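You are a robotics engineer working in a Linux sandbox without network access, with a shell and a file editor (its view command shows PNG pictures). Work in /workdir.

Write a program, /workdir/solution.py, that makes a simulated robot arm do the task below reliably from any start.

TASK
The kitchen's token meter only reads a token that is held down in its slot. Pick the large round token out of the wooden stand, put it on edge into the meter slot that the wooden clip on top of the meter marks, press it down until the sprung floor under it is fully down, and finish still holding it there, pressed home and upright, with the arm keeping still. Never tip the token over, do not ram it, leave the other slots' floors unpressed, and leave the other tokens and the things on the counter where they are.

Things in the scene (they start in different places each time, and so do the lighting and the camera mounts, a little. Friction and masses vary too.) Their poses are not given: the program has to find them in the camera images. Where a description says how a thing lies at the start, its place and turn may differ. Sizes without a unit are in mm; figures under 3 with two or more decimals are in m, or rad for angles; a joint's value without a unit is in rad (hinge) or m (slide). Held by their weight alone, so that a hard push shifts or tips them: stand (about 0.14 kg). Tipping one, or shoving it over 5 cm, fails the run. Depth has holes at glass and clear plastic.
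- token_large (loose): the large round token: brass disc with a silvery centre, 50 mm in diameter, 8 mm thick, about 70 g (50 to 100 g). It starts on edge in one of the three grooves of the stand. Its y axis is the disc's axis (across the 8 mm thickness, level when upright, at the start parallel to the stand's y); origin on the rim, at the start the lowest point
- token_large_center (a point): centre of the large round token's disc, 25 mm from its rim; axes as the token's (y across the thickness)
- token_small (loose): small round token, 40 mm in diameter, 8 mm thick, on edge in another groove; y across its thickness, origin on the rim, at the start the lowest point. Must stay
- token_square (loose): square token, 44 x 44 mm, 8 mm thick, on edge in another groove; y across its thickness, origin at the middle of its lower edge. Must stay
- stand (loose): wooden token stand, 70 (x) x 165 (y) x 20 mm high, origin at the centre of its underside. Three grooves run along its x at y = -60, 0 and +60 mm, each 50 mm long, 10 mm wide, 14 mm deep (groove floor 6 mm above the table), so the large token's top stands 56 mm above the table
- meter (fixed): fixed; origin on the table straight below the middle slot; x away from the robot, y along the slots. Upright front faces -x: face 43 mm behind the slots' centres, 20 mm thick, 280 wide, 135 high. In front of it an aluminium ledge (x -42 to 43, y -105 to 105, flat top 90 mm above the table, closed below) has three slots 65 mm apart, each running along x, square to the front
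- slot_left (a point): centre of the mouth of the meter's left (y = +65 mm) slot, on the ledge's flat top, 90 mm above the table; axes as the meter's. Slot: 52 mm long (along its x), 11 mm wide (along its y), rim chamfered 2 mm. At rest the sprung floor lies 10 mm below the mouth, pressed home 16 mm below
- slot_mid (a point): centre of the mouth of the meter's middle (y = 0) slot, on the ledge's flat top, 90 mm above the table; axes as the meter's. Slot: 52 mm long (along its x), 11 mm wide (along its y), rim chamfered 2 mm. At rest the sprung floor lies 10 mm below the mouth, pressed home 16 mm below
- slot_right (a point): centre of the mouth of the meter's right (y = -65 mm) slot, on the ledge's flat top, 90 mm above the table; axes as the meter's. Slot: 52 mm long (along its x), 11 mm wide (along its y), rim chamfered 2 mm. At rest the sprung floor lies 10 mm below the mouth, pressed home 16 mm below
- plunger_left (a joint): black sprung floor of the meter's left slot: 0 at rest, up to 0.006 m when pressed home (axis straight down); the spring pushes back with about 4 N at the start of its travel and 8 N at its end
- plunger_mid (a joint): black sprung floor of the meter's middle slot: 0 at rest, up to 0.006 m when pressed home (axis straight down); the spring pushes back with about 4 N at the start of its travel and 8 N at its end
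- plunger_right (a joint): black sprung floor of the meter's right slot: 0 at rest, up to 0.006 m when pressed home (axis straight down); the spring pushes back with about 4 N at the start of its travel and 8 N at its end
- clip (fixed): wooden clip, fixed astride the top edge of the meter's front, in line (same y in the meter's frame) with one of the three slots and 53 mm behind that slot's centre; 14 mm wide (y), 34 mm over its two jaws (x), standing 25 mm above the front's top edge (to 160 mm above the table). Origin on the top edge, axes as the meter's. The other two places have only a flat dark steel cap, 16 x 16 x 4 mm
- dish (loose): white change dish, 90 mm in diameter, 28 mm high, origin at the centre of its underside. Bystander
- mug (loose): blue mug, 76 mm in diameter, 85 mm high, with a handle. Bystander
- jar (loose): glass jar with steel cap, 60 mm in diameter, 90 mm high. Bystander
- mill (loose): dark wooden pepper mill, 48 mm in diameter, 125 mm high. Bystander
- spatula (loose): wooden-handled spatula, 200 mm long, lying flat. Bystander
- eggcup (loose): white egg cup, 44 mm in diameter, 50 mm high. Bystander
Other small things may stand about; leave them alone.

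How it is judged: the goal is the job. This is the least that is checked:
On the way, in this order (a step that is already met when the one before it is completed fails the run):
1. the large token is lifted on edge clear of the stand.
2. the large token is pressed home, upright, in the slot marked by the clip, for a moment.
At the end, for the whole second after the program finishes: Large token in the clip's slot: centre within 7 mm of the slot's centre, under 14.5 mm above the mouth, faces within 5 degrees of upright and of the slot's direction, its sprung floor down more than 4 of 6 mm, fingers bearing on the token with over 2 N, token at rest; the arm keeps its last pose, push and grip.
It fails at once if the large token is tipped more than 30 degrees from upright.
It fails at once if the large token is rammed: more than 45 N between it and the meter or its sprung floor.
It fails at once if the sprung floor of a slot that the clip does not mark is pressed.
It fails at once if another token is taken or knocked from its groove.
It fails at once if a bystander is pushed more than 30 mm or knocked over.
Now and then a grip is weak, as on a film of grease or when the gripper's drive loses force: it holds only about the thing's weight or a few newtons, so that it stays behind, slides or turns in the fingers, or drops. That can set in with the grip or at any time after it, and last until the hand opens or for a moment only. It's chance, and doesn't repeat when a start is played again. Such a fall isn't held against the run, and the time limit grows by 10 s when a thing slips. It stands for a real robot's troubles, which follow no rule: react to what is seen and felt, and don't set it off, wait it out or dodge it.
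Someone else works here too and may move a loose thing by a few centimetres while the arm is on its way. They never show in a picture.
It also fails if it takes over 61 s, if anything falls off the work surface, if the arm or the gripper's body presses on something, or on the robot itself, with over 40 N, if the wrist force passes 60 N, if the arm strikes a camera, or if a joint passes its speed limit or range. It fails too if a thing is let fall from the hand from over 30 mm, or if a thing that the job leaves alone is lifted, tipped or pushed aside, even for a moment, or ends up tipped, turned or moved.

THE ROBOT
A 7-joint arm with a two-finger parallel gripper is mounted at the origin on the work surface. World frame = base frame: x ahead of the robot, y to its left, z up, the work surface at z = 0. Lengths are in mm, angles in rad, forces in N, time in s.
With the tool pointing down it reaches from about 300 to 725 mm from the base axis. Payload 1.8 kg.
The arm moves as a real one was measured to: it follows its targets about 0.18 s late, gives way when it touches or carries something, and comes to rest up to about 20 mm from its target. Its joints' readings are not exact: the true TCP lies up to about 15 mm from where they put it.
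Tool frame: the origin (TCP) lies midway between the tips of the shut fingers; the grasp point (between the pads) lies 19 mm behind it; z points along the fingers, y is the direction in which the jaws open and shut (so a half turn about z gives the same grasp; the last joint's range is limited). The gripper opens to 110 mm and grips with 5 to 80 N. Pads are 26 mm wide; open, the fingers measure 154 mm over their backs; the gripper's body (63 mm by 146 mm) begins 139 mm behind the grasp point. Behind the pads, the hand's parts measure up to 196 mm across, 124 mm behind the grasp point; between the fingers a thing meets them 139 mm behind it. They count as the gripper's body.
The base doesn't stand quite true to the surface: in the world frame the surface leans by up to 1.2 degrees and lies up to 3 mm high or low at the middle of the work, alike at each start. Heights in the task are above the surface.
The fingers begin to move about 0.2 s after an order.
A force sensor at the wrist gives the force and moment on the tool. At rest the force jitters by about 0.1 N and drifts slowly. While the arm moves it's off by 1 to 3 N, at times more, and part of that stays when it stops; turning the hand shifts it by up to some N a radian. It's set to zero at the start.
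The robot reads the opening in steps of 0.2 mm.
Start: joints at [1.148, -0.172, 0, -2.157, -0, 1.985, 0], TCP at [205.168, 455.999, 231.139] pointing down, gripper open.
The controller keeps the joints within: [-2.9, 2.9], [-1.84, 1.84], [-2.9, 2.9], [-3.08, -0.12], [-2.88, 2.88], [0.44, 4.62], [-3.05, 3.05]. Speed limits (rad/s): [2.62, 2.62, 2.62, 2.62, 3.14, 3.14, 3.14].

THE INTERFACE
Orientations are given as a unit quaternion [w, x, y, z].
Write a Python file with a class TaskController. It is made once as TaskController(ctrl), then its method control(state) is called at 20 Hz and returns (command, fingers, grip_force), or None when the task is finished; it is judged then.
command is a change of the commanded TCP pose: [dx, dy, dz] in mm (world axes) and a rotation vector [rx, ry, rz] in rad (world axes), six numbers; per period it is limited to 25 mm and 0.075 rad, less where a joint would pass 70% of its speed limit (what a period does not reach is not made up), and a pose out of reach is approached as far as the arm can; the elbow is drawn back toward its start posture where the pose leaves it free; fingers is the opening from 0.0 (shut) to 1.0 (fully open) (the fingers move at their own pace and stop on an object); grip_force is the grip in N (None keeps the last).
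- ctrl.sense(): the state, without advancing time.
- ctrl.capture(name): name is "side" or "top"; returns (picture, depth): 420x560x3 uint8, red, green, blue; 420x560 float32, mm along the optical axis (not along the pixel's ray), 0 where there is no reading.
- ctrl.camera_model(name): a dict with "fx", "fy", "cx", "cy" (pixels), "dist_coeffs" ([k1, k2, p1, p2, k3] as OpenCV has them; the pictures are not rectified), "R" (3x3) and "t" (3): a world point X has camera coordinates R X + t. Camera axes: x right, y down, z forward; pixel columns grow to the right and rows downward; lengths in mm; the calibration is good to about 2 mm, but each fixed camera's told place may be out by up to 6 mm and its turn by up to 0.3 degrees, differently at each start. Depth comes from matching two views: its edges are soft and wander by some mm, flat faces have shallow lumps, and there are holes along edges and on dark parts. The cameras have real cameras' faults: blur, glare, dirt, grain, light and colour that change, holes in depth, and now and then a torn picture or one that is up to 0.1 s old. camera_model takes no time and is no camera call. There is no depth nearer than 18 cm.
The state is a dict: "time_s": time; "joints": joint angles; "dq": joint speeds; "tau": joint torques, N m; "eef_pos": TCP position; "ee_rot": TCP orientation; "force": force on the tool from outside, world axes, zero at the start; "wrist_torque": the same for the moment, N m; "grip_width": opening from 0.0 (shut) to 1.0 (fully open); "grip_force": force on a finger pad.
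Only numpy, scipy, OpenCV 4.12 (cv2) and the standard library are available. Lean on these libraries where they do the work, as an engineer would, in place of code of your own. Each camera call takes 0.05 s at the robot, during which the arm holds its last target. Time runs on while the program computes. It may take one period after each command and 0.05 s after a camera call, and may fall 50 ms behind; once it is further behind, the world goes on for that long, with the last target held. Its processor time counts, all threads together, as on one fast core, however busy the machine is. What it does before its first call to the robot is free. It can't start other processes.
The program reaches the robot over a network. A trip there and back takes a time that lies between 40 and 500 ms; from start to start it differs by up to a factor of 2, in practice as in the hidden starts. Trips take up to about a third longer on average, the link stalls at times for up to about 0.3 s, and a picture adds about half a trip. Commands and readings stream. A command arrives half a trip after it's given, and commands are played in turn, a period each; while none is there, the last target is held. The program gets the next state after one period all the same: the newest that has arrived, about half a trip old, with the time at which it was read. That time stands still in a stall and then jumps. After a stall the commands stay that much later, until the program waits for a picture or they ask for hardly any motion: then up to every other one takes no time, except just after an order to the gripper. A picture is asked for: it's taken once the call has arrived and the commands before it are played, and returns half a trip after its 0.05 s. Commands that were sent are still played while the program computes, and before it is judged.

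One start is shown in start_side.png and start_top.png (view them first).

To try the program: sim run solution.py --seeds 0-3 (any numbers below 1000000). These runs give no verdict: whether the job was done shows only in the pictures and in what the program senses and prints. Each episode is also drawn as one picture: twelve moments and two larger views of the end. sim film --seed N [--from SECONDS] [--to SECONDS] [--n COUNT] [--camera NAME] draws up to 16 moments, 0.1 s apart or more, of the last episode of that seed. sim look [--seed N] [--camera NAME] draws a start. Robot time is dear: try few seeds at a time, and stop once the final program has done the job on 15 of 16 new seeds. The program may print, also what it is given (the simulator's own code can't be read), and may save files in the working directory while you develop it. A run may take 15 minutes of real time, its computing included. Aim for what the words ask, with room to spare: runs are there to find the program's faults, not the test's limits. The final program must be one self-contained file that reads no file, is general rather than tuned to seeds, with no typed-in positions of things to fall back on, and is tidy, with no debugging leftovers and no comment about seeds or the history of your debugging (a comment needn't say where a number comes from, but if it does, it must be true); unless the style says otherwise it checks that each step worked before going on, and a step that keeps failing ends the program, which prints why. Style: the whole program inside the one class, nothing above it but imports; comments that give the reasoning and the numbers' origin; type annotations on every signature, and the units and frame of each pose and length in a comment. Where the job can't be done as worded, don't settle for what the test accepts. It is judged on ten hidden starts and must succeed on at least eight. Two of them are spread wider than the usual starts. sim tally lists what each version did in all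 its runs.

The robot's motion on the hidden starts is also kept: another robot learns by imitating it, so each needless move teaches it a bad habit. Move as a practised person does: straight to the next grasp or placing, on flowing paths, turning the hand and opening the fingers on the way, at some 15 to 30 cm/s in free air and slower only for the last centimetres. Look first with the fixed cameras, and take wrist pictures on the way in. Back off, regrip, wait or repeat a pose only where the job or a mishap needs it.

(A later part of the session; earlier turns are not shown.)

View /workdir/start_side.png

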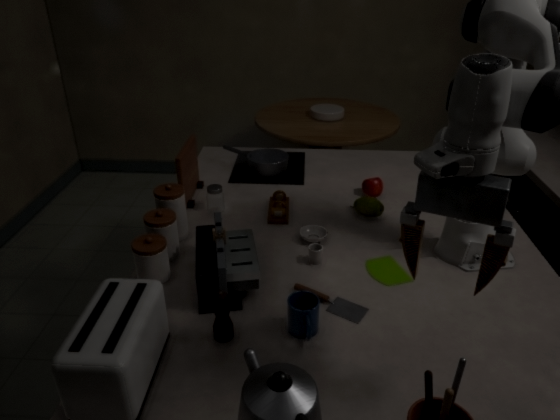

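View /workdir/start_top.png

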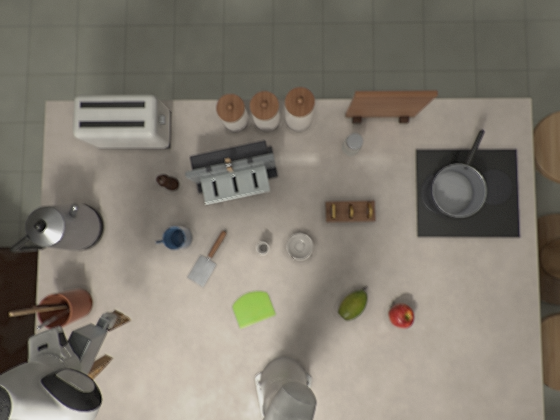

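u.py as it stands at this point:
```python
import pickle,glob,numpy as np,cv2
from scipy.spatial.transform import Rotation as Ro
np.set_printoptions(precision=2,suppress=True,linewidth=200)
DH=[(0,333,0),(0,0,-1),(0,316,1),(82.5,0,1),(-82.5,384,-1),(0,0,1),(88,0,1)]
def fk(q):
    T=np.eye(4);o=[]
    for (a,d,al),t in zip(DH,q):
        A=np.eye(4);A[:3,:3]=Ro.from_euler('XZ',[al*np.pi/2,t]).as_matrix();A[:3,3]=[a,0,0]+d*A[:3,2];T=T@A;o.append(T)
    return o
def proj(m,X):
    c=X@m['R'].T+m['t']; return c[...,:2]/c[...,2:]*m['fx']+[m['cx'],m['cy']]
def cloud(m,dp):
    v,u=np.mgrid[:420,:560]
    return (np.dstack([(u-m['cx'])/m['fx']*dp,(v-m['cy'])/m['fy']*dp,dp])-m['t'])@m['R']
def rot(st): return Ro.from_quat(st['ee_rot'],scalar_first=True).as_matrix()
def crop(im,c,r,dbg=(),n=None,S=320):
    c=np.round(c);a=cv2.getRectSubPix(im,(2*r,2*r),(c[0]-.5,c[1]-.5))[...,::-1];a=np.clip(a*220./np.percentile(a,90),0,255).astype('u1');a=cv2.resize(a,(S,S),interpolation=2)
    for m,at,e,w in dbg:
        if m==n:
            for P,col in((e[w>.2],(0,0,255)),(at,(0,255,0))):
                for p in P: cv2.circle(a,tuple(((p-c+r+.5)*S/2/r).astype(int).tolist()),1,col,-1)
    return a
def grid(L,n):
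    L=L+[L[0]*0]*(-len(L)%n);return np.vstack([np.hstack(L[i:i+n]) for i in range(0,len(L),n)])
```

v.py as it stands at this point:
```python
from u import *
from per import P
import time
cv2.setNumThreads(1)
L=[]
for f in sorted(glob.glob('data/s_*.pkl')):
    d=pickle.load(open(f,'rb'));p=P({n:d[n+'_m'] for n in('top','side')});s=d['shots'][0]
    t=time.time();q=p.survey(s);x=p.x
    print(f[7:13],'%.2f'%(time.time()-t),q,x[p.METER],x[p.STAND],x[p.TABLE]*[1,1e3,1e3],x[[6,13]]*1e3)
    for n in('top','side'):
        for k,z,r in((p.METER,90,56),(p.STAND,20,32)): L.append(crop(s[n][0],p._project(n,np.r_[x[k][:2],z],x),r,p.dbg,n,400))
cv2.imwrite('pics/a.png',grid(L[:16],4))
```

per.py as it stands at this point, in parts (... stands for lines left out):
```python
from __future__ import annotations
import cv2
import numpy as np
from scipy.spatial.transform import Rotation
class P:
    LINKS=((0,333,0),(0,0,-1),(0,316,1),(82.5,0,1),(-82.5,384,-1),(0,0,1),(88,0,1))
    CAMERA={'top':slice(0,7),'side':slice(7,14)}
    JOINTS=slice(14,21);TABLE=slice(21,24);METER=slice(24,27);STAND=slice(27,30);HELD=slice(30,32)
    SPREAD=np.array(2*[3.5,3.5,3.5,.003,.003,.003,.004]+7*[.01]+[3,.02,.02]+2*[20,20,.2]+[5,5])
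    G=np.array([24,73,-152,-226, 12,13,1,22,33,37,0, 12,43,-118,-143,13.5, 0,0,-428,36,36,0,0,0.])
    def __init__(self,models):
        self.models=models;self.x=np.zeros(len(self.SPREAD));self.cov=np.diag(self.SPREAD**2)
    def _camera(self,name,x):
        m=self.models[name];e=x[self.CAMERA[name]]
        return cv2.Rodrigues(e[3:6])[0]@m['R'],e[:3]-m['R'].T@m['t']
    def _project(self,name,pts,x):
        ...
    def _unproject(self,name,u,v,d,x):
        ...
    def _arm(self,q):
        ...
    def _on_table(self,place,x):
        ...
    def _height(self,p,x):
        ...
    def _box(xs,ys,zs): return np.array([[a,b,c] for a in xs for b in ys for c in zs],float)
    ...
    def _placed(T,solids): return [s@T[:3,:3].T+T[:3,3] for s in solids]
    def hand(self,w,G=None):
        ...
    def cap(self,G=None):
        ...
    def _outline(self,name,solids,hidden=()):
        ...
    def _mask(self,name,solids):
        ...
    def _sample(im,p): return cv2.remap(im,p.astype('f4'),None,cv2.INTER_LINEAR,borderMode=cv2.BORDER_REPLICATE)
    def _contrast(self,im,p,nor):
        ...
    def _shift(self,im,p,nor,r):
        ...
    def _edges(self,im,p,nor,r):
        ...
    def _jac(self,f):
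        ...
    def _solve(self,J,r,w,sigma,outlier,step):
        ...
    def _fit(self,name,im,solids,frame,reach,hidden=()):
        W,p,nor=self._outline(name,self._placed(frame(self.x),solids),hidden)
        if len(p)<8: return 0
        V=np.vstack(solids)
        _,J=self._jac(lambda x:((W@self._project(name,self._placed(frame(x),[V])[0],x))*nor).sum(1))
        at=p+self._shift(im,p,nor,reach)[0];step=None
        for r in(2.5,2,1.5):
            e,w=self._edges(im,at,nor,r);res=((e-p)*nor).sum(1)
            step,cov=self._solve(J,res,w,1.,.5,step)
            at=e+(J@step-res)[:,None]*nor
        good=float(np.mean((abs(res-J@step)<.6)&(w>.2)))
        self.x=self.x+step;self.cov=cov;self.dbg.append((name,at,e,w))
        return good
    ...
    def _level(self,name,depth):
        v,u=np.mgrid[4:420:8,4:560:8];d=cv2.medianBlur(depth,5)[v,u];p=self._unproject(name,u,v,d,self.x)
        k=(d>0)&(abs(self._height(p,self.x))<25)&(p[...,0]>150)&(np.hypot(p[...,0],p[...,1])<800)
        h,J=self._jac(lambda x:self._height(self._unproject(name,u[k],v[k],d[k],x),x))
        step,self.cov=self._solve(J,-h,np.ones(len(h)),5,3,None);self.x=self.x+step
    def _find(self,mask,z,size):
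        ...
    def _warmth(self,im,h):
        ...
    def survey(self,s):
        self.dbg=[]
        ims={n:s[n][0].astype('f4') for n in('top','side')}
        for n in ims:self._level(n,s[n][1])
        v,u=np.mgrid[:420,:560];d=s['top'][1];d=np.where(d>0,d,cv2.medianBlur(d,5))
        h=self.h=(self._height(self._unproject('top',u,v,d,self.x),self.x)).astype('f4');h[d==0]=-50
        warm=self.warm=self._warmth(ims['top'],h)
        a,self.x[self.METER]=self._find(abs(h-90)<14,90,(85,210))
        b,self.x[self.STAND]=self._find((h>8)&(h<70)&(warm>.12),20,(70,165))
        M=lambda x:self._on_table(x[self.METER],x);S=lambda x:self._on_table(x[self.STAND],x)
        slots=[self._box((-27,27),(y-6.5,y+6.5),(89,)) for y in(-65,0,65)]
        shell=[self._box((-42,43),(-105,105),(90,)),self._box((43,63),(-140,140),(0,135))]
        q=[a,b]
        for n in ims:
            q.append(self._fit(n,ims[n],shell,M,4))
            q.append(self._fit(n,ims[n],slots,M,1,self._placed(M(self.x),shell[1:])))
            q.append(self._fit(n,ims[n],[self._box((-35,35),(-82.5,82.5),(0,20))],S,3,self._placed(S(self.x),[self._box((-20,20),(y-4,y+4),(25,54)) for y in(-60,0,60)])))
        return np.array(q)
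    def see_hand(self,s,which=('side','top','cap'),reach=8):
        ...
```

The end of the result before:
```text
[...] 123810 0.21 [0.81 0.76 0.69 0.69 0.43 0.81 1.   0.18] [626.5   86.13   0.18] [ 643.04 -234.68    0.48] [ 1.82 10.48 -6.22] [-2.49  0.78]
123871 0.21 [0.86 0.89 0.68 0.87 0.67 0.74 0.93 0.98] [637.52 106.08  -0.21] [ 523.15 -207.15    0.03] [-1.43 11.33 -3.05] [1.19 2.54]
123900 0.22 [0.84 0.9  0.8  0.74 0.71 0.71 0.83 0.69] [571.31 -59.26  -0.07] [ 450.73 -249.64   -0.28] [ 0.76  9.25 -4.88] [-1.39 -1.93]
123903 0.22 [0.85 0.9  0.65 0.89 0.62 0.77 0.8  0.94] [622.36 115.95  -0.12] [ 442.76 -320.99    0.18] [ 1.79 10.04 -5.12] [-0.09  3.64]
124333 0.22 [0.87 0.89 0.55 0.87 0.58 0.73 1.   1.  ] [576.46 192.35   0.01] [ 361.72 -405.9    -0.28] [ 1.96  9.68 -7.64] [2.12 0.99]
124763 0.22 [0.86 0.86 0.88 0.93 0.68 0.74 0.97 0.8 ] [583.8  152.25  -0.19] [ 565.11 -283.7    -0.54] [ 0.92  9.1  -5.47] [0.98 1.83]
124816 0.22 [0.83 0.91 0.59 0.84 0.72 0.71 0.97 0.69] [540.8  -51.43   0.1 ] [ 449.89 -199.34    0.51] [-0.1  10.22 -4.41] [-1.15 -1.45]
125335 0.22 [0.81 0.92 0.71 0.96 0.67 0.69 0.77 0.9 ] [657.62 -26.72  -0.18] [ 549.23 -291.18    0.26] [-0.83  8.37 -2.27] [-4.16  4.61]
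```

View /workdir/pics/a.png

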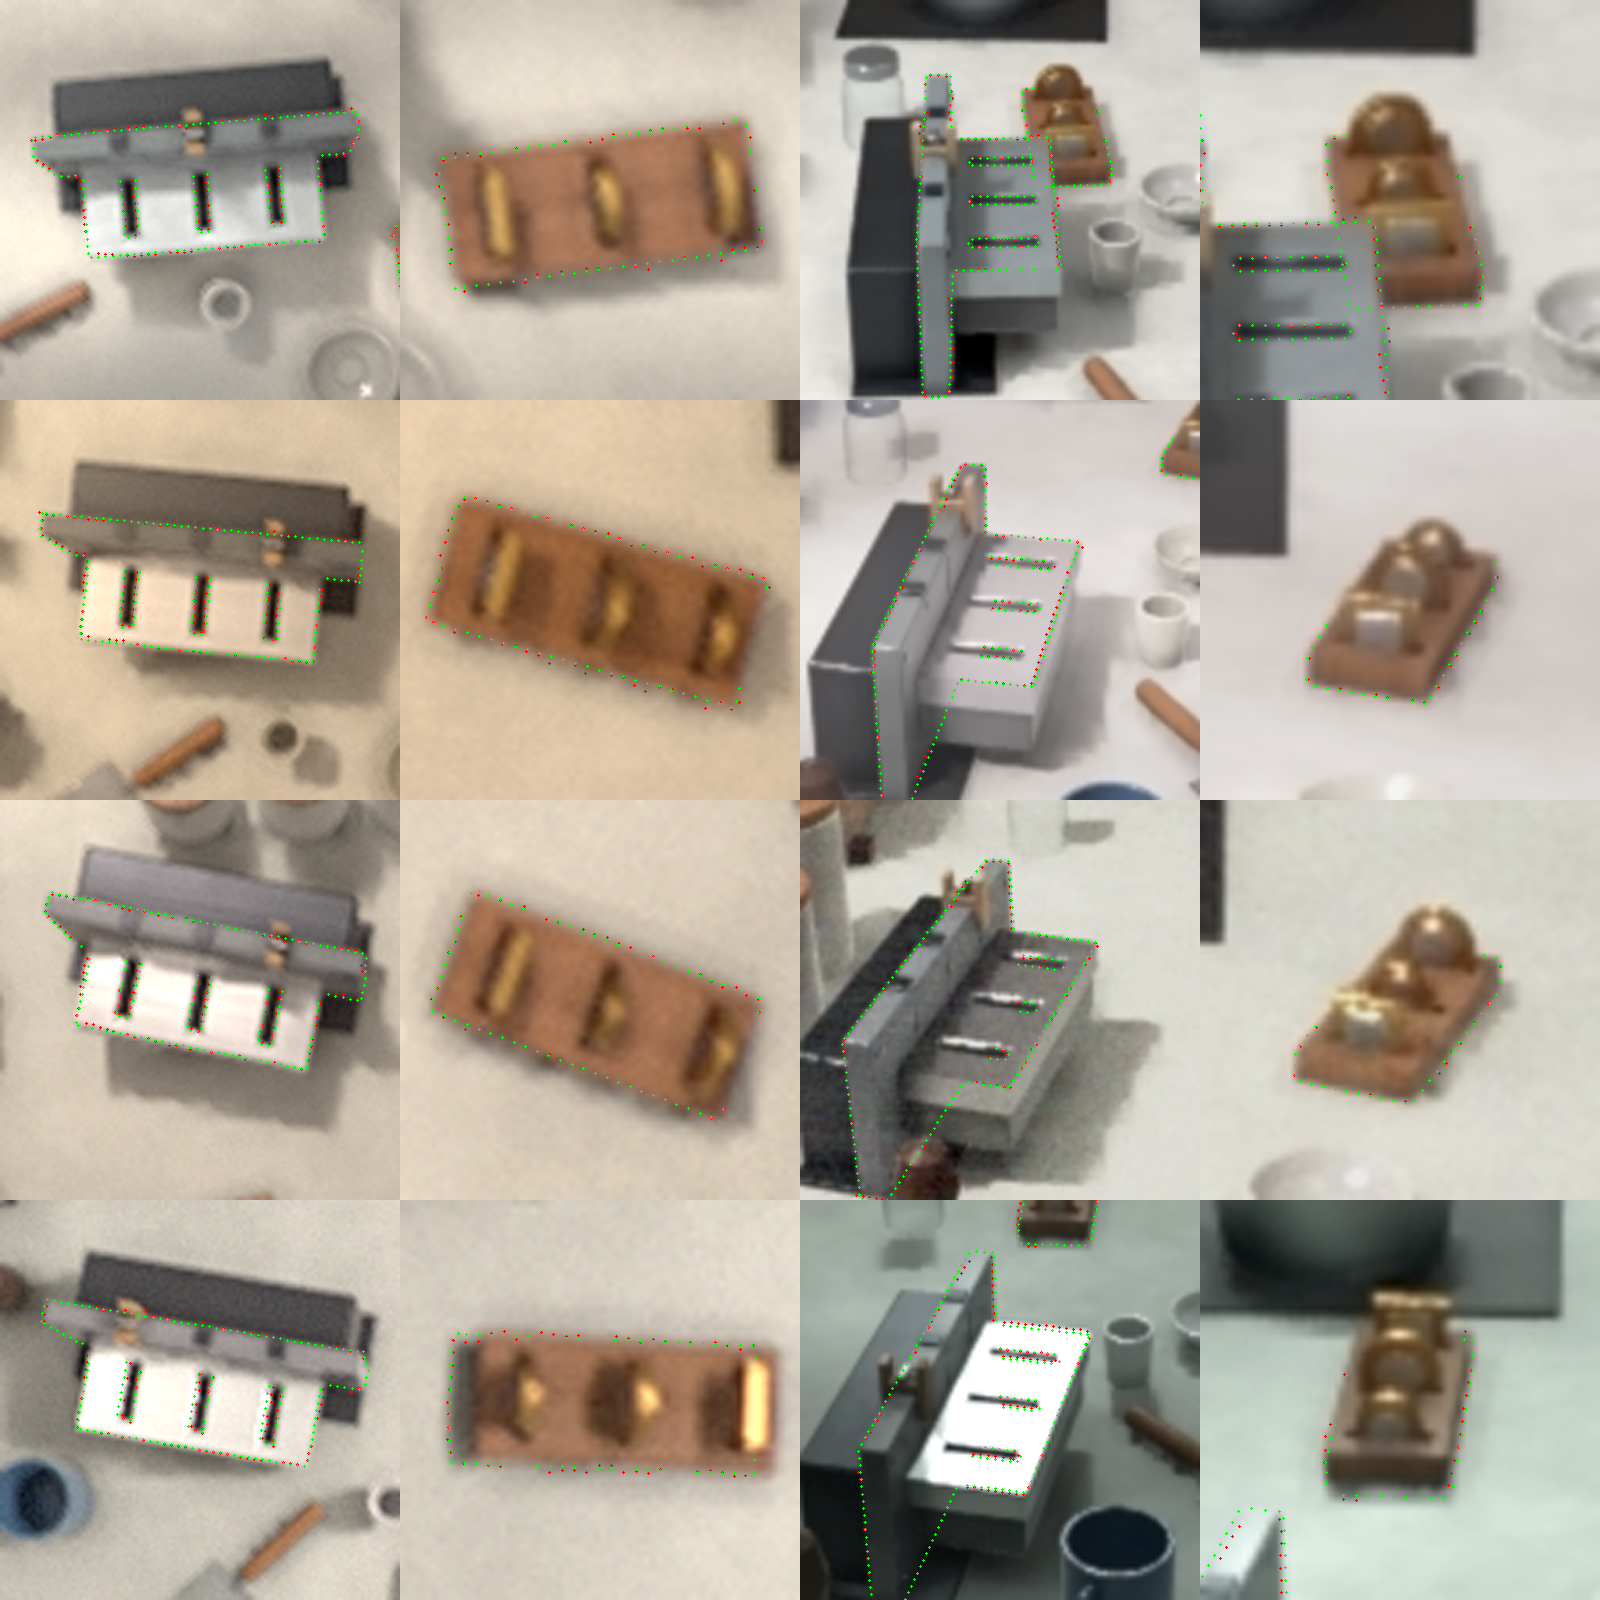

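```bash
cd /workdir; cat > cal.py <<'E'
from u import *
from per import P
import sys
D=[pickle.load(open(f,'rb')) for f in sorted(glob.glob('data/e2_*.pkl'))]
ps=[]
for d in D:
    p=P({n:d[n+'_m'] for n in('top','side')});p.survey(d['shots'][0]);p.x0=p.x.copy();p.I0=np.linalg.inv(p.cov);ps.append(p)
# first guess of the cap from depth
for k in(5,6,8):
    s=D[0]['shots'][k];p=ps[0];T=p._arm(s['st_top']['joints']*[1,1,1,1,1,1,0]);X=(cloud(D[0]['top_m'],s['top'][1])-T[:3,3])@T[:3,:3]
    m=(np.hypot(X[...,0],X[...,1])<50)&(X[...,2]<-385)&(s['top'][1]>0)&(s['top'][0].mean(2)<75);X=X[m]
    print(X.mean(0),2*X.std(0),np.linalg.lstsq(np.c_[X[:,:2],X[:,0]*0+1],X[:,2])[0])
G=P.G.copy();G[18]=X[:,2].mean()+2;G[19:21]=38;G[21]=np.linalg.lstsq(np.c_[X[:,:2],X[:,0]*0+1],X[:,2])[0][0];G0=G.copy();nG=len(G);nx=len(P.SPREAD)
sG=np.full(nG,4.);sG[21]=.2;sG[[10,23]]=1
for it in range(10):
    N=nG+nx*len(D);H=np.zeros((N,N));b=np.zeros(N);H[:nG,:nG]=np.diag(sG**-2);b[:nG]=(G0-G)/sG**2;L=[];rep=[]
    for j,(d,p) in enumerate(zip(D,ps)):
        sl=slice(nG+nx*j,nG+nx*j+nx);H[sl,sl]+=p.I0*.3;b[sl]+=.3*p.I0@(p.x0-p.x);ix=np.r_[0:nG,sl]
        for k,s in enumerate(d['shots']):
            for n in ['side']+(['top'] if k in(0,1,2,4,9) else [])+(['cap'] if k in(3,5,6,8,10) else []):
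                cam='side' if n=='side' else 'top';st=s['st' if n=='side' else 'st_top'];im=s[cam][0].astype('f4')
                def sol(G,x):
                    q=st['joints']+x[p.JOINTS]
                    return p._placed(p._arm(q*[1,1,1,1,1,1,0]),p.cap(G)) if n=='cap' else p._placed(p._arm(q),p.hand(st['grip_width']*55,G))
                T=p._arm(st['joints']+p.x[p.JOINTS])
                hid=[] if n=='cap' else p._placed(T,[np.vstack([p._box((-40,40),(-40,40),(-240,-420)),[[88,45,-255],[45,88,-255]]])])
                W,pt,nor=p._outline(cam,sol(G,p.x),hid)
                if n=='top':
                    dd=cv2.erode(np.where(s['top'][1]>0,s['top'][1],9e3).astype('f4'),np.ones((5,5)));R,c=p._camera('top',p.x)
                    kk=p._sample(dd,pt[None])[0]>((W@np.vstack(sol(G,p.x))-c)@R[2])-90;W,pt,nor=W[kk],pt[kk],nor[kk]
                if len(pt)<8: continue
                at=pt+p._shift(im,pt,nor,9)[0] if it<2 else pt
                e,w=p._edges(im,at,nor,3 if it<4 else 1.5);r=((e-pt)*nor).sum(1)
                z=np.r_[G,p.x];f=lambda z:((W@p._project(cam,np.vstack(sol(z[:nG],z[nG:])),z[nG:]))*nor).sum(1);f0=f(z)
                J=np.stack([(f(z+dz)-f0)/1e-5 for dz in np.eye(len(z))*1e-5],1)
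                ww=w/(1+(r/(5 if it<2 else 1.5 if it<4 else .6))**2);H[np.ix_(ix,ix)]+=(J.T*ww)@J;b[ix]+=J.T@(ww*r)
                rep.append((j,k,n,np.linalg.solve((nor.T*ww)@nor,nor.T@(ww*r)),np.median(abs(r)).round(2)))
                if j==1:L.append(crop(s[cam][0],pt.mean(0),int(np.ptp(pt,axis=0).max()/2+10),[(cam,pt,e,w)],cam,330))
    dz=np.linalg.solve(H,b);G+=dz[:nG]
    for j,p in enumerate(ps):p.x=p.x+dz[nG+nx*j:nG+nx*j+nx]
for r in rep:print(*r)
sd=np.sqrt(np.diag(np.linalg.inv(H)))
print(G.round(2).tolist(),sd[:nG])
for p in ps:print(p.x[p.JOINTS]*1e3,p.x[:3],p.x[3:7]*1e3,p.x[7:10],p.x[10:14]*1e3)
print(sd[nG+14:nG+21]*1e3)
cv2.imwrite('pics/a.png',grid(L,6))
E
OMP_NUM_THREADS=1 python3 cal.py
```

View /workdir/pics/a.png

```text
[  -5.25    0.5  -419.32] [33.97 35.64 12.  ] [   0.19    0.04 -418.33]
[  -3.5     1.79 -420.66] [32.87 33.39  7.89] [   0.18    0.   -420.04]
[  -2.34    0.6  -420.1 ] [32.75 32.55 10.35] [   0.24    0.06 -419.58]
0 0 side [0.02 0.02] 0.25
0 0 top [ 0.19 -0.1 ] 0.25
0 1 side [-0.02  0.03] 0.25
0 1 top [ 0.1  -0.05] 0.25
0 2 side [-0.01 -0.02] 0.25
0 2 top [-0.1  -0.04] 0.25
0 3 side [-0.   -0.04] 0.25
0 3 cap [ 0.05 -0.02] 0.25
0 4 side [ 0.01 -0.18] 0.25
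0 4 top [-0.1   0.01] 0.25
0 5 side [0.02 0.1 ] 0.25
0 5 cap [-0.15  0.14] 0.25
0 6 side [0.04 0.03] 0.25
0 6 cap [-0.03  0.06] 0.25
0 7 side [-0.02 -0.09] 0.25
0 8 side [0.   0.21] 0.25
0 8 cap [ 0.09 -0.03] 0.25
0 9 side [-0.06  0.06] 0.25
0 9 top [-0.01  0.11] 0.25
0 10 side [0.  0.1] 0.25
0 10 cap [ 0.16 -0.04] 0.37
1 0 side [-0.09 -0.02] 0.25
1 0 top [-0.2  -0.06] 0.5
1 1 side [0.   0.06] 0.25
1 1 top [-0.15 -0.08] 0.75
1 2 side [0.06 0.04] 0.25
1 2 top [-0.05 -0.05] 0.25
1 3 side [ 0.01 -0.  ] 0.25
1 3 cap [0.08 0.01] 0.25
1 4 side [ 0.03 -0.09] 0.25
1 4 top [0.1 0.2] 0.5
1 5 side [0.08 0.06] 0.25
1 5 cap [-0.06  0.1 ] 0.25
1 6 side [0.   0.07] 0.5
1 6 cap [ 0.02 -0.03] 0.25
1 7 side [-0.05  0.01] 0.25
1 8 side [-0.08  0.2 ] 0.25
1 8 cap [-0.07 -0.12] 0.25
1 9 side [ 0.02 -0.09] 0.25
1 9 top [0.   0.28] 0.5
1 10 side [ 0.07 -0.03] 0.25
1 10 cap [ 0.14 -0.12] 0.5
2 0 side [0.01 0.  ] 0.25
2 0 top [0.07 0.  ] 0.25
2 1 side [-0.01  0.12] 0.25
2 1 top [-0.06 -0.12] 0.5
2 2 side [-0.01  0.  ] 0.25
2 2 top [ 0.12 -0.07] 0.25
2 3 side [ 0.01 -0.1 ] 0.25
2 3 cap [ 0.08 -0.06] 0.25
2 4 side [ 0.01 -0.1 ] 0.25
2 4 top [-0.06  0.21] 0.25
2 5 side [-0.02 -0.02] 0.25
2 5 cap [-0.04 -0.  ] 0.25
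2 6 side [-0.06  0.04] 0.25
2 6 cap [0.01 0.13] 0.25
2 7 side [ 0.03 -0.04] 0.25
2 8 side [0.02 0.18] 0.25
2 8 cap [ 0.01 -0.08] 0.25
2 9 side [-0.08  0.09] 0.25
2 9 top [-0.09  0.01] 0.25
2 10 side [ 0.02 -0.04] 0.25
2 10 cap [0.15 0.02] 0.5
[23.36, 72.25, -160.35, -230.64, 12.34, 12.44, 1.08, 22.57, 34.29, 38.37, -0.82, 11.98, 41.14, -120.84, -144.75, 13.87, -1.41, -0.33, -422.75, 32.51, 33.93, 0.45, -1.38, 0.99] [0.13 0.14 0.35 0.42 0.21 0.17 0.47 0.32 0.34 0.35 0.43 0.44 0.23 0.92 0.45 0.24 0.5  0.31 1.01 0.16 0.15 0.19 0.58 0.11]
[ 3.37  6.98  4.83 -1.76 25.25 -9.16 -4.45] [5.76 3.48 1.4 ] [ 3.91 -0.24 -0.76  3.52] [-1.37 -1.37 -2.21] [-0.47 -1.68  0.53  2.05]
[ 5.33  8.04  0.43 -0.74 23.48 -9.32 -5.33] [-4.25 -0.35 -0.87] [ 2.34 -2.63  4.16  6.79] [-0.15 -0.06  3.62] [-5.49 -3.43 -2.78  4.95]
[-0.27  6.93  4.47 -3.27 25.86 -7.68 -3.65] [ 0.64  3.41 -2.81] [ 1.3  -1.54  1.27 -1.76] [ 3.05  3.49 -1.73] [ 2.17 -0.2  -1.51 -2.57]
[4.53 1.96 3.6  1.6  1.41 1.4  2.33]
```

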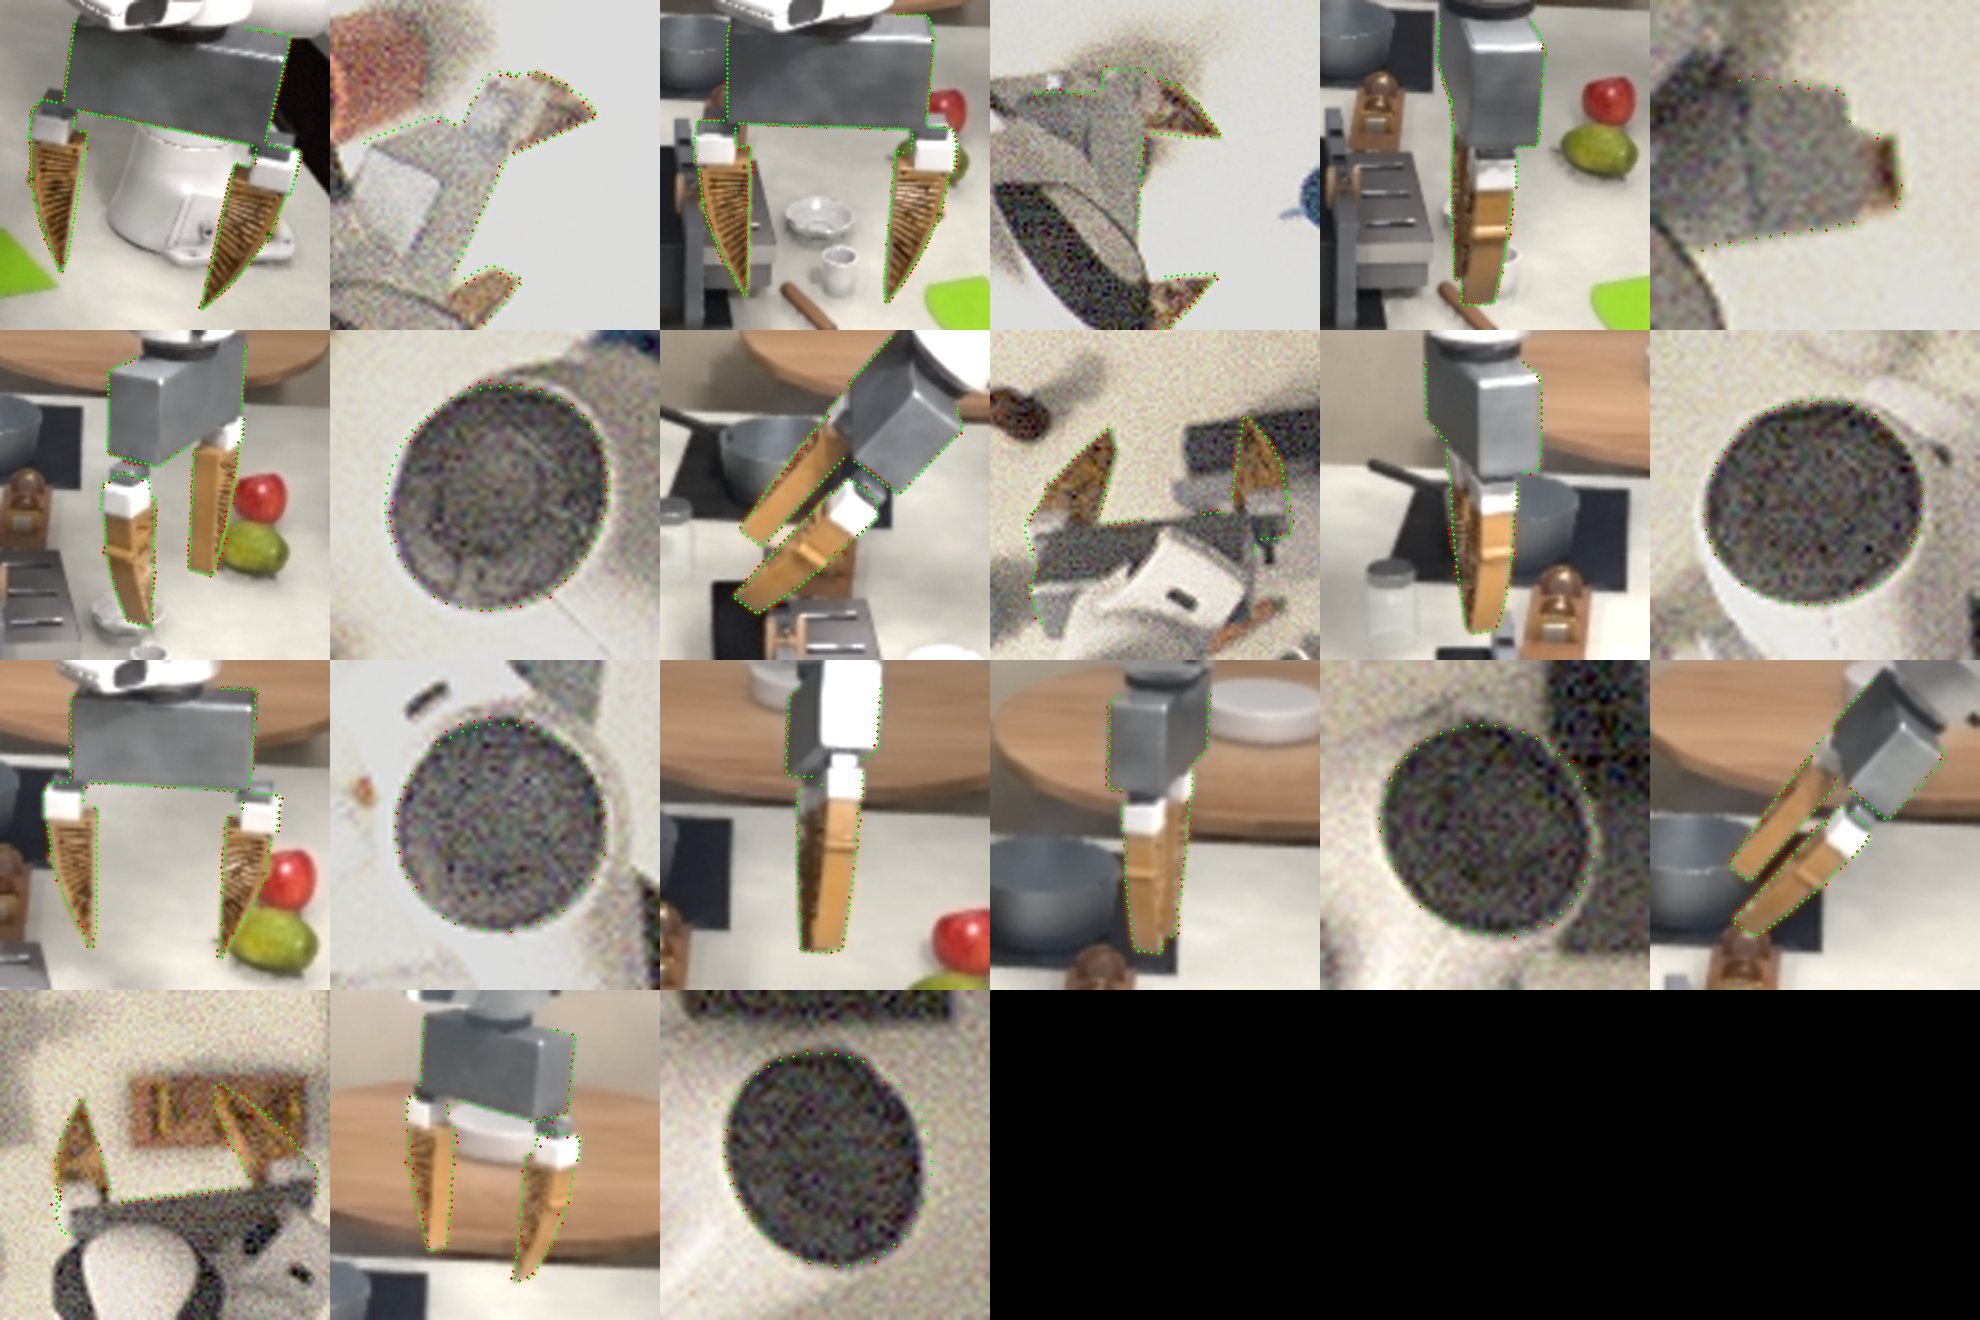

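```bash
cd /workdir; python3 - <<'E'
s=open('per.py').read()
a=s.index("    G=np.array");b=s.index("    def __init__")
s=s[:a]+"    G=np.array([23.36, 72.25, -160.35, -230.64, 12.34, 12.44, 1.08, 22.57, 34.29, 38.37, -0.82, 11.98, 41.14, -120.84, -144.75, 13.87, -1.41, -0.33, -422.75, 32.51, 33.93, 0.45, -1.38, 0.99])\n"+s[b:]
s=s.replace("+[5,5])","+[5,5,.4])").replace("        at=p+self._shift","        J[:,-1]=1;self.x[-1]=0;self.cov[-1]=0;self.cov[:,-1]=0;self.cov[-1,-1]=.16\n        at=p+self._shift")
s=s.replace("q.append(self._fit(n,ims[n],slots","if n=='top':q.append(self._fit(n,ims[n],slots")
s=s.replace("q.append(self._fit(n,ims[n],[self._box((-35,35)","im=ims[n]/self.white[n];q.append(self._fit(n,cv2.GaussianBlur((im-im.mean(2,keepdims=True))/(.5+im.mean(2,keepdims=True)),(0,0),.7),[self._box((-35,35)")
s=s.replace("for y in(-60,0,60)])))","for y in(-60,0,60)])+self._placed(M(self.x),shell)))")
s=s.replace("for n in ims:self._level(n,s[n][1])","self.white={n:np.median(ims[n][self._level(n,s[n][1])],0) for n in ims}").replace("5,3,None);self.x=self.x+step","5,3,None);self.x=self.x+step;return v[k],u[k]")
open('per.py','w').write(s)
E
cat > v.py <<'E'
from u import *
from per import P
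L=[]
for f in sorted(glob.glob('data/[se]*.pkl')):
    d=pickle.load(open(f,'rb'));p=P({n:d[n+'_m'] for n in('top','side')});s=d['shots'][0]
    q=p.survey(s);x=p.x;T=p._on_table(x[p.STAND],x)
    gx,gy=np.mgrid[-40:41:1,-90:91:1.];uv=lambda z:p._project('top',np.dstack([gx,gy,gx*0+z])@T[:3,:3].T+T[:3,3],x)
    h=p._sample(p.h,uv(45));im=p._sample(s['top'][0],uv(50))
    F=[]
    for y in(-60,0,60):
        F.append([np.mean(h[(abs(gx)>=a)&(abs(gx)<b)&(abs(gy-y)<5)]) for a,b in((0,10),(10,19),(19,27))])
    print(len(L),f[5:14],q[2:],np.array(F).round(1).tolist())
    a=np.vstack([cv2.resize(np.clip(im[...,::-1]*(200/np.percentile(im[10:70,10:170],99)),0,255).astype('u1'),(270,120)),cv2.resize(cv2.applyColorMap(np.clip(h*4.5,0,255).astype('u1'),20),(270,120)),crop(s['side'][0],p._project('side',T[:3,3]+[0,0,25],x),26,p.dbg,'side',270)[30:240]])
    cv2.putText(a,str(len(L)),(5,265),0,.8,(255,0,0),2);L.append(a)
cv2.imwrite('pics/a.png',grid(L,7))
E
OMP_NUM_THREADS=1 python3 v.py
cat > idn.py <<'E'
from u import *
def tcp(q):
    F=fk(q);T=F[-1].copy();T[:3,3]+=348.3*T[:3,2]
    return T,np.array([np.r_[np.cross(f[:3,2],T[:3,3]-f[:3,3])/1e3,f[:3,2]] for f in F]).T
d=pickle.load(open(sorted(glob.glob('data/e1_*.pkl'))[0],'rb'))
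q=np.array([1.148,-.172,0,-2.157,0,1.985,0]);off=tcp(q)[0][:3,3]-d['log'][0][0]['eef_pos'];Roff=tcp(q)[0][:3,:3]@rot(d['log'][0][0]).T
for i,(st,p,R) in enumerate(d['log']):
    T,J=tcp(q);Ji=np.linalg.pinv(J);N=np.eye(7)-Ji@J;q=q-N[:,2]*q[2]*.0335
    for k in range(3):
        T,J=tcp(q);q=q+np.linalg.pinv(J)@np.r_[(p+off-T[:3,3])/1e3,Ro.from_matrix(Ro.from_quat(R).as_matrix()@rot(d['log'][0][0]).T@Roff@rot(d['log'][0][0])@T[:3,:3].T).as_rotvec()]
    if i%10==9:print(i,(q-st['joints'])*1e3)
E
python3 idn.py
```

View /workdir/pics/a.png

```text
0 e1_121731 [0.66 0.92 0.95 0.83 0.97] [[35.5, 28.899999618530273, 19.299999237060547], [46.5, 42.0, 31.799999237060547], [42.099998474121094, 40.29999923706055, 28.399999618530273]]
1 e1_122005 [0.79 1.   0.89 0.74 0.97] [[43.900001525878906, 39.29999923706055, 27.399999618530273], [36.0, 35.79999923706055, 28.100000381469727], [38.400001525878906, 33.0, 22.899999618530273]]
2 e1_122413 [0.57 0.94 0.88 0.8  0.95] [[33.900001525878906, 27.299999237060547, 18.899999618530273], [43.20000076293945, 40.5, 30.0], [42.5, 40.5, 27.399999618530273]]
3 e2_120166 [0.81 0.89 0.95 0.71 1.  ] [[28.899999618530273, 23.299999237060547, 18.700000762939453], [42.400001525878906, 37.400001525878906, 26.700000762939453], [34.099998474121094, 33.400001525878906, 25.299999237060547]]
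4 e2_122286 [0.48 0.94 0.84 0.57 0.75] [[46.20000076293945, 39.70000076293945, 27.399999618530273], [35.599998474121094, 29.899999618530273, 19.600000381469727], [40.70000076293945, 37.900001525878906, 28.100000381469727]]
5 e2_122729 [0.76 1.   0.95 0.67 1.  ] [[34.70000076293945, 28.600000381469727, 20.299999237060547], [41.099998474121094, 40.29999923706055, 35.5], [44.79999923706055, 41.400001525878906, 34.5]]
6 s_119848. [0.84 1.   0.87 0.71 0.96] [[44.79999923706055, 41.599998474121094, 33.29999923706055], [35.29999923706055, 28.299999237060547, 18.799999237060547], [39.20000076293945, 38.900001525878906, 27.0]]
7 s_121205. [0.78 1.   1.   0.81 1.  ] [[41.099998474121094, 36.5, 23.899999618530273], [42.70000076293945, 39.20000076293945, 28.5], [41.900001525878906, 39.79999923706055, 29.0]]
8 s_121402. [0.78 1.   0.95 0.76 1.  ] [[48.0, 41.0, 31.0], [35.20000076293945, 27.5, 20.899999618530273], [41.20000076293945, 38.5, 26.799999237060547]]
9 s_121844. [0.77 0.94 0.98 0.54 0.83] [[43.0, 40.099998474121094, 29.0], [42.0, 35.79999923706055, 25.600000381469727], [35.29999923706055, 29.899999618530273, 23.399999618530273]]
10 s_122007. [0.82 1.   0.87 0.71 0.88] [[43.79999923706055, 37.400001525878906, 24.0], [41.70000076293945, 39.20000076293945, 27.700000762939453], [34.70000076293945, 29.700000762939453, 18.799999237060547]]
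11 s_122043. [0.54 0.91 0.99 0.63 0.75] [[37.099998474121094, 36.0, 28.299999237060547], [32.70000076293945, 29.100000381469727, 21.200000762939453], [36.599998474121094, 35.5, 29.200000762939453]]
12 s_122584. [0.83 0.98 1.   0.59 1.  ] [[34.79999923706055, 29.0, 20.299999237060547], [41.79999923706055, 39.79999923706055, 28.899999618530273], [41.0, 39.099998474121094, 31.899999618530273]]
13 s_122999. [0.6  1.   0.86 0.76 0.84] [[38.599998474121094, 38.400001525878906, 27.700000762939453], [32.70000076293945, 27.600000381469727, 21.0], [41.400001525878906, 36.20000076293945, 26.700000762939453]]
14 s_123147. [0.82 1.   0.95 0.76 0.91] [[39.900001525878906, 39.79999923706055, 33.400001525878906], [41.900001525878906, 40.599998474121094, 33.599998474121094], [34.20000076293945, 29.299999237060547, 20.799999237060547]]
15 s_123258. [0.69 1.   0.98 0.74 0.79] [[42.400001525878906, 41.0, 31.299999237060547], [34.70000076293945, 30.299999237060547, 20.899999618530273], [44.599998474121094, 37.099998474121094, 25.799999237060547]]
16 s_123401. [0.82 0.98 0.97 0.73 0.97] [[43.5, 39.79999923706055, 30.600000381469727], [34.70000076293945, 28.200000762939453, 18.600000381469727], [41.099998474121094, 37.400001525878906, 26.700000762939453]]
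17 s_123633. [0.89 0.94 0.97 0.81 1.  ] [[35.5, 30.200000762939453, 23.700000762939453], [44.900001525878906, 39.0, 27.700000762939453], [38.70000076293945, 37.099998474121094, 29.200000762939453]]
18 s_123810. [0.71 1.   0.9  0.81 0.96] [[39.5, 37.0, 27.0], [37.400001525878906, 28.5, 18.899999618530273], [40.900001525878906, 37.5, 25.799999237060547]]
19 s_123871. [0.69 0.98 0.97 0.78 0.81] [[43.599998474121094, 38.900001525878906, 27.200000762939453], [40.0, 39.900001525878906, 31.600000381469727], [34.29999923706055, 26.399999618530273, 16.700000762939453]]
20 s_123900. [0.82 1.   0.88 0.71 0.97] [[42.29999923706055, 38.79999923706055, 29.899999618530273], [39.70000076293945, 37.599998474121094, 28.899999618530273], [39.099998474121094, 30.399999618530273, 19.200000762939453]]
21 s_123903. [0.69 0.98 0.92 0.77 0.77] [[36.900001525878906, 34.20000076293945, 27.100000381469727], [41.20000076293945, 37.099998474121094, 28.0], [39.20000076293945, 36.400001525878906, 31.0]]
22 s_124333. [0.55 1.   0.92 0.76 0.86] [[41.400001525878906, 40.20000076293945, 30.200000762939453], [50.5, 41.0, 25.100000381469727], [34.099998474121094, 28.5, 19.799999237060547]]
23 s_124763. [0.88 1.   0.97 0.77 0.83] [[44.400001525878906, 37.900001525878906, 24.100000381469727], [36.099998474121094, 29.5, 20.100000381469727], [39.599998474121094, 38.400001525878906, 29.0]]
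24 s_124816. [0.74 0.93 0.98 0.72 0.85] [[42.0, 40.599998474121094, 30.200000762939453], [43.599998474121094, 39.5, 27.799999237060547], [30.200000762939453, 24.399999618530273, 16.899999618530273]]
25 s_125335. [0.76 1.   1.   0.73 1.  ] [[39.79999923706055, 36.599998474121094, 24.399999618530273], [34.400001525878906, 28.600000381469727, 20.5], [41.79999923706055, 40.5, 31.299999237060547]]
9 [-20.35 -52.02 -18.5  -62.48  -4.54  13.31   4.19]
19 [-131.81 -239.6   -93.29 -266.56  -56.02   52.77    6.02]
29 [-282.42 -160.15 -199.34 -188.29 -146.16   74.69  -80.06]
39 [-236.23  236.09 -265.68  136.17  -18.73  143.78 -177.18]
49 [-119.15  387.76  -97.74  297.18  237.05   33.02 -189.68]
59 [-98.32 126.78  48.58 121.32  80.83 -15.94 -57.5 ]
69 [-59.26  13.4   55.82  28.98  16.48 -15.37 -21.55]
79 [-47.42  10.15  43.9   26.13   6.53 -14.99 -14.44]
89 [-19.38   2.04  24.33  17.    -4.29 -12.96   1.64]
99 [-20.01   0.65  17.3   16.97 -10.27 -12.82   5.92]
109 [-19.13  -0.31  17.58  16.93 -15.18 -12.72   9.41]
119 [-13.52  11.83  15.1   33.45 -16.16 -16.64  13.8 ]
129 [-13.04  11.28  11.34  26.79 -19.54 -16.56  16.54]
139 [-13.01  10.91  12.    26.71 -20.07 -16.54  18.84]
149 [ -11.15  -54.81   11.08   89.35  -31.14 -144.22   28.47]
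159 [ -11.06  -64.74   12.26   97.96  -28.06 -161.89   32.49]
169 [ 24.08 -10.13  48.33   3.74 -21.76 -24.88  98.9 ]
179 [158.7   19.58 138.44  29.01 -20.61 -17.25 319.36]
189 [193.61 165.42 101.21 203.54 -50.54 -46.77 329.05]
199 [ 86.8  101.69 -12.78 145.62 -31.34 -61.54 101.5 ]
209 [ 43.04  15.23 -45.22  41.14 -10.94 -36.96  20.34]
219 [ 38.98  13.81 -38.88  37.    -5.75 -34.09  16.92]
```

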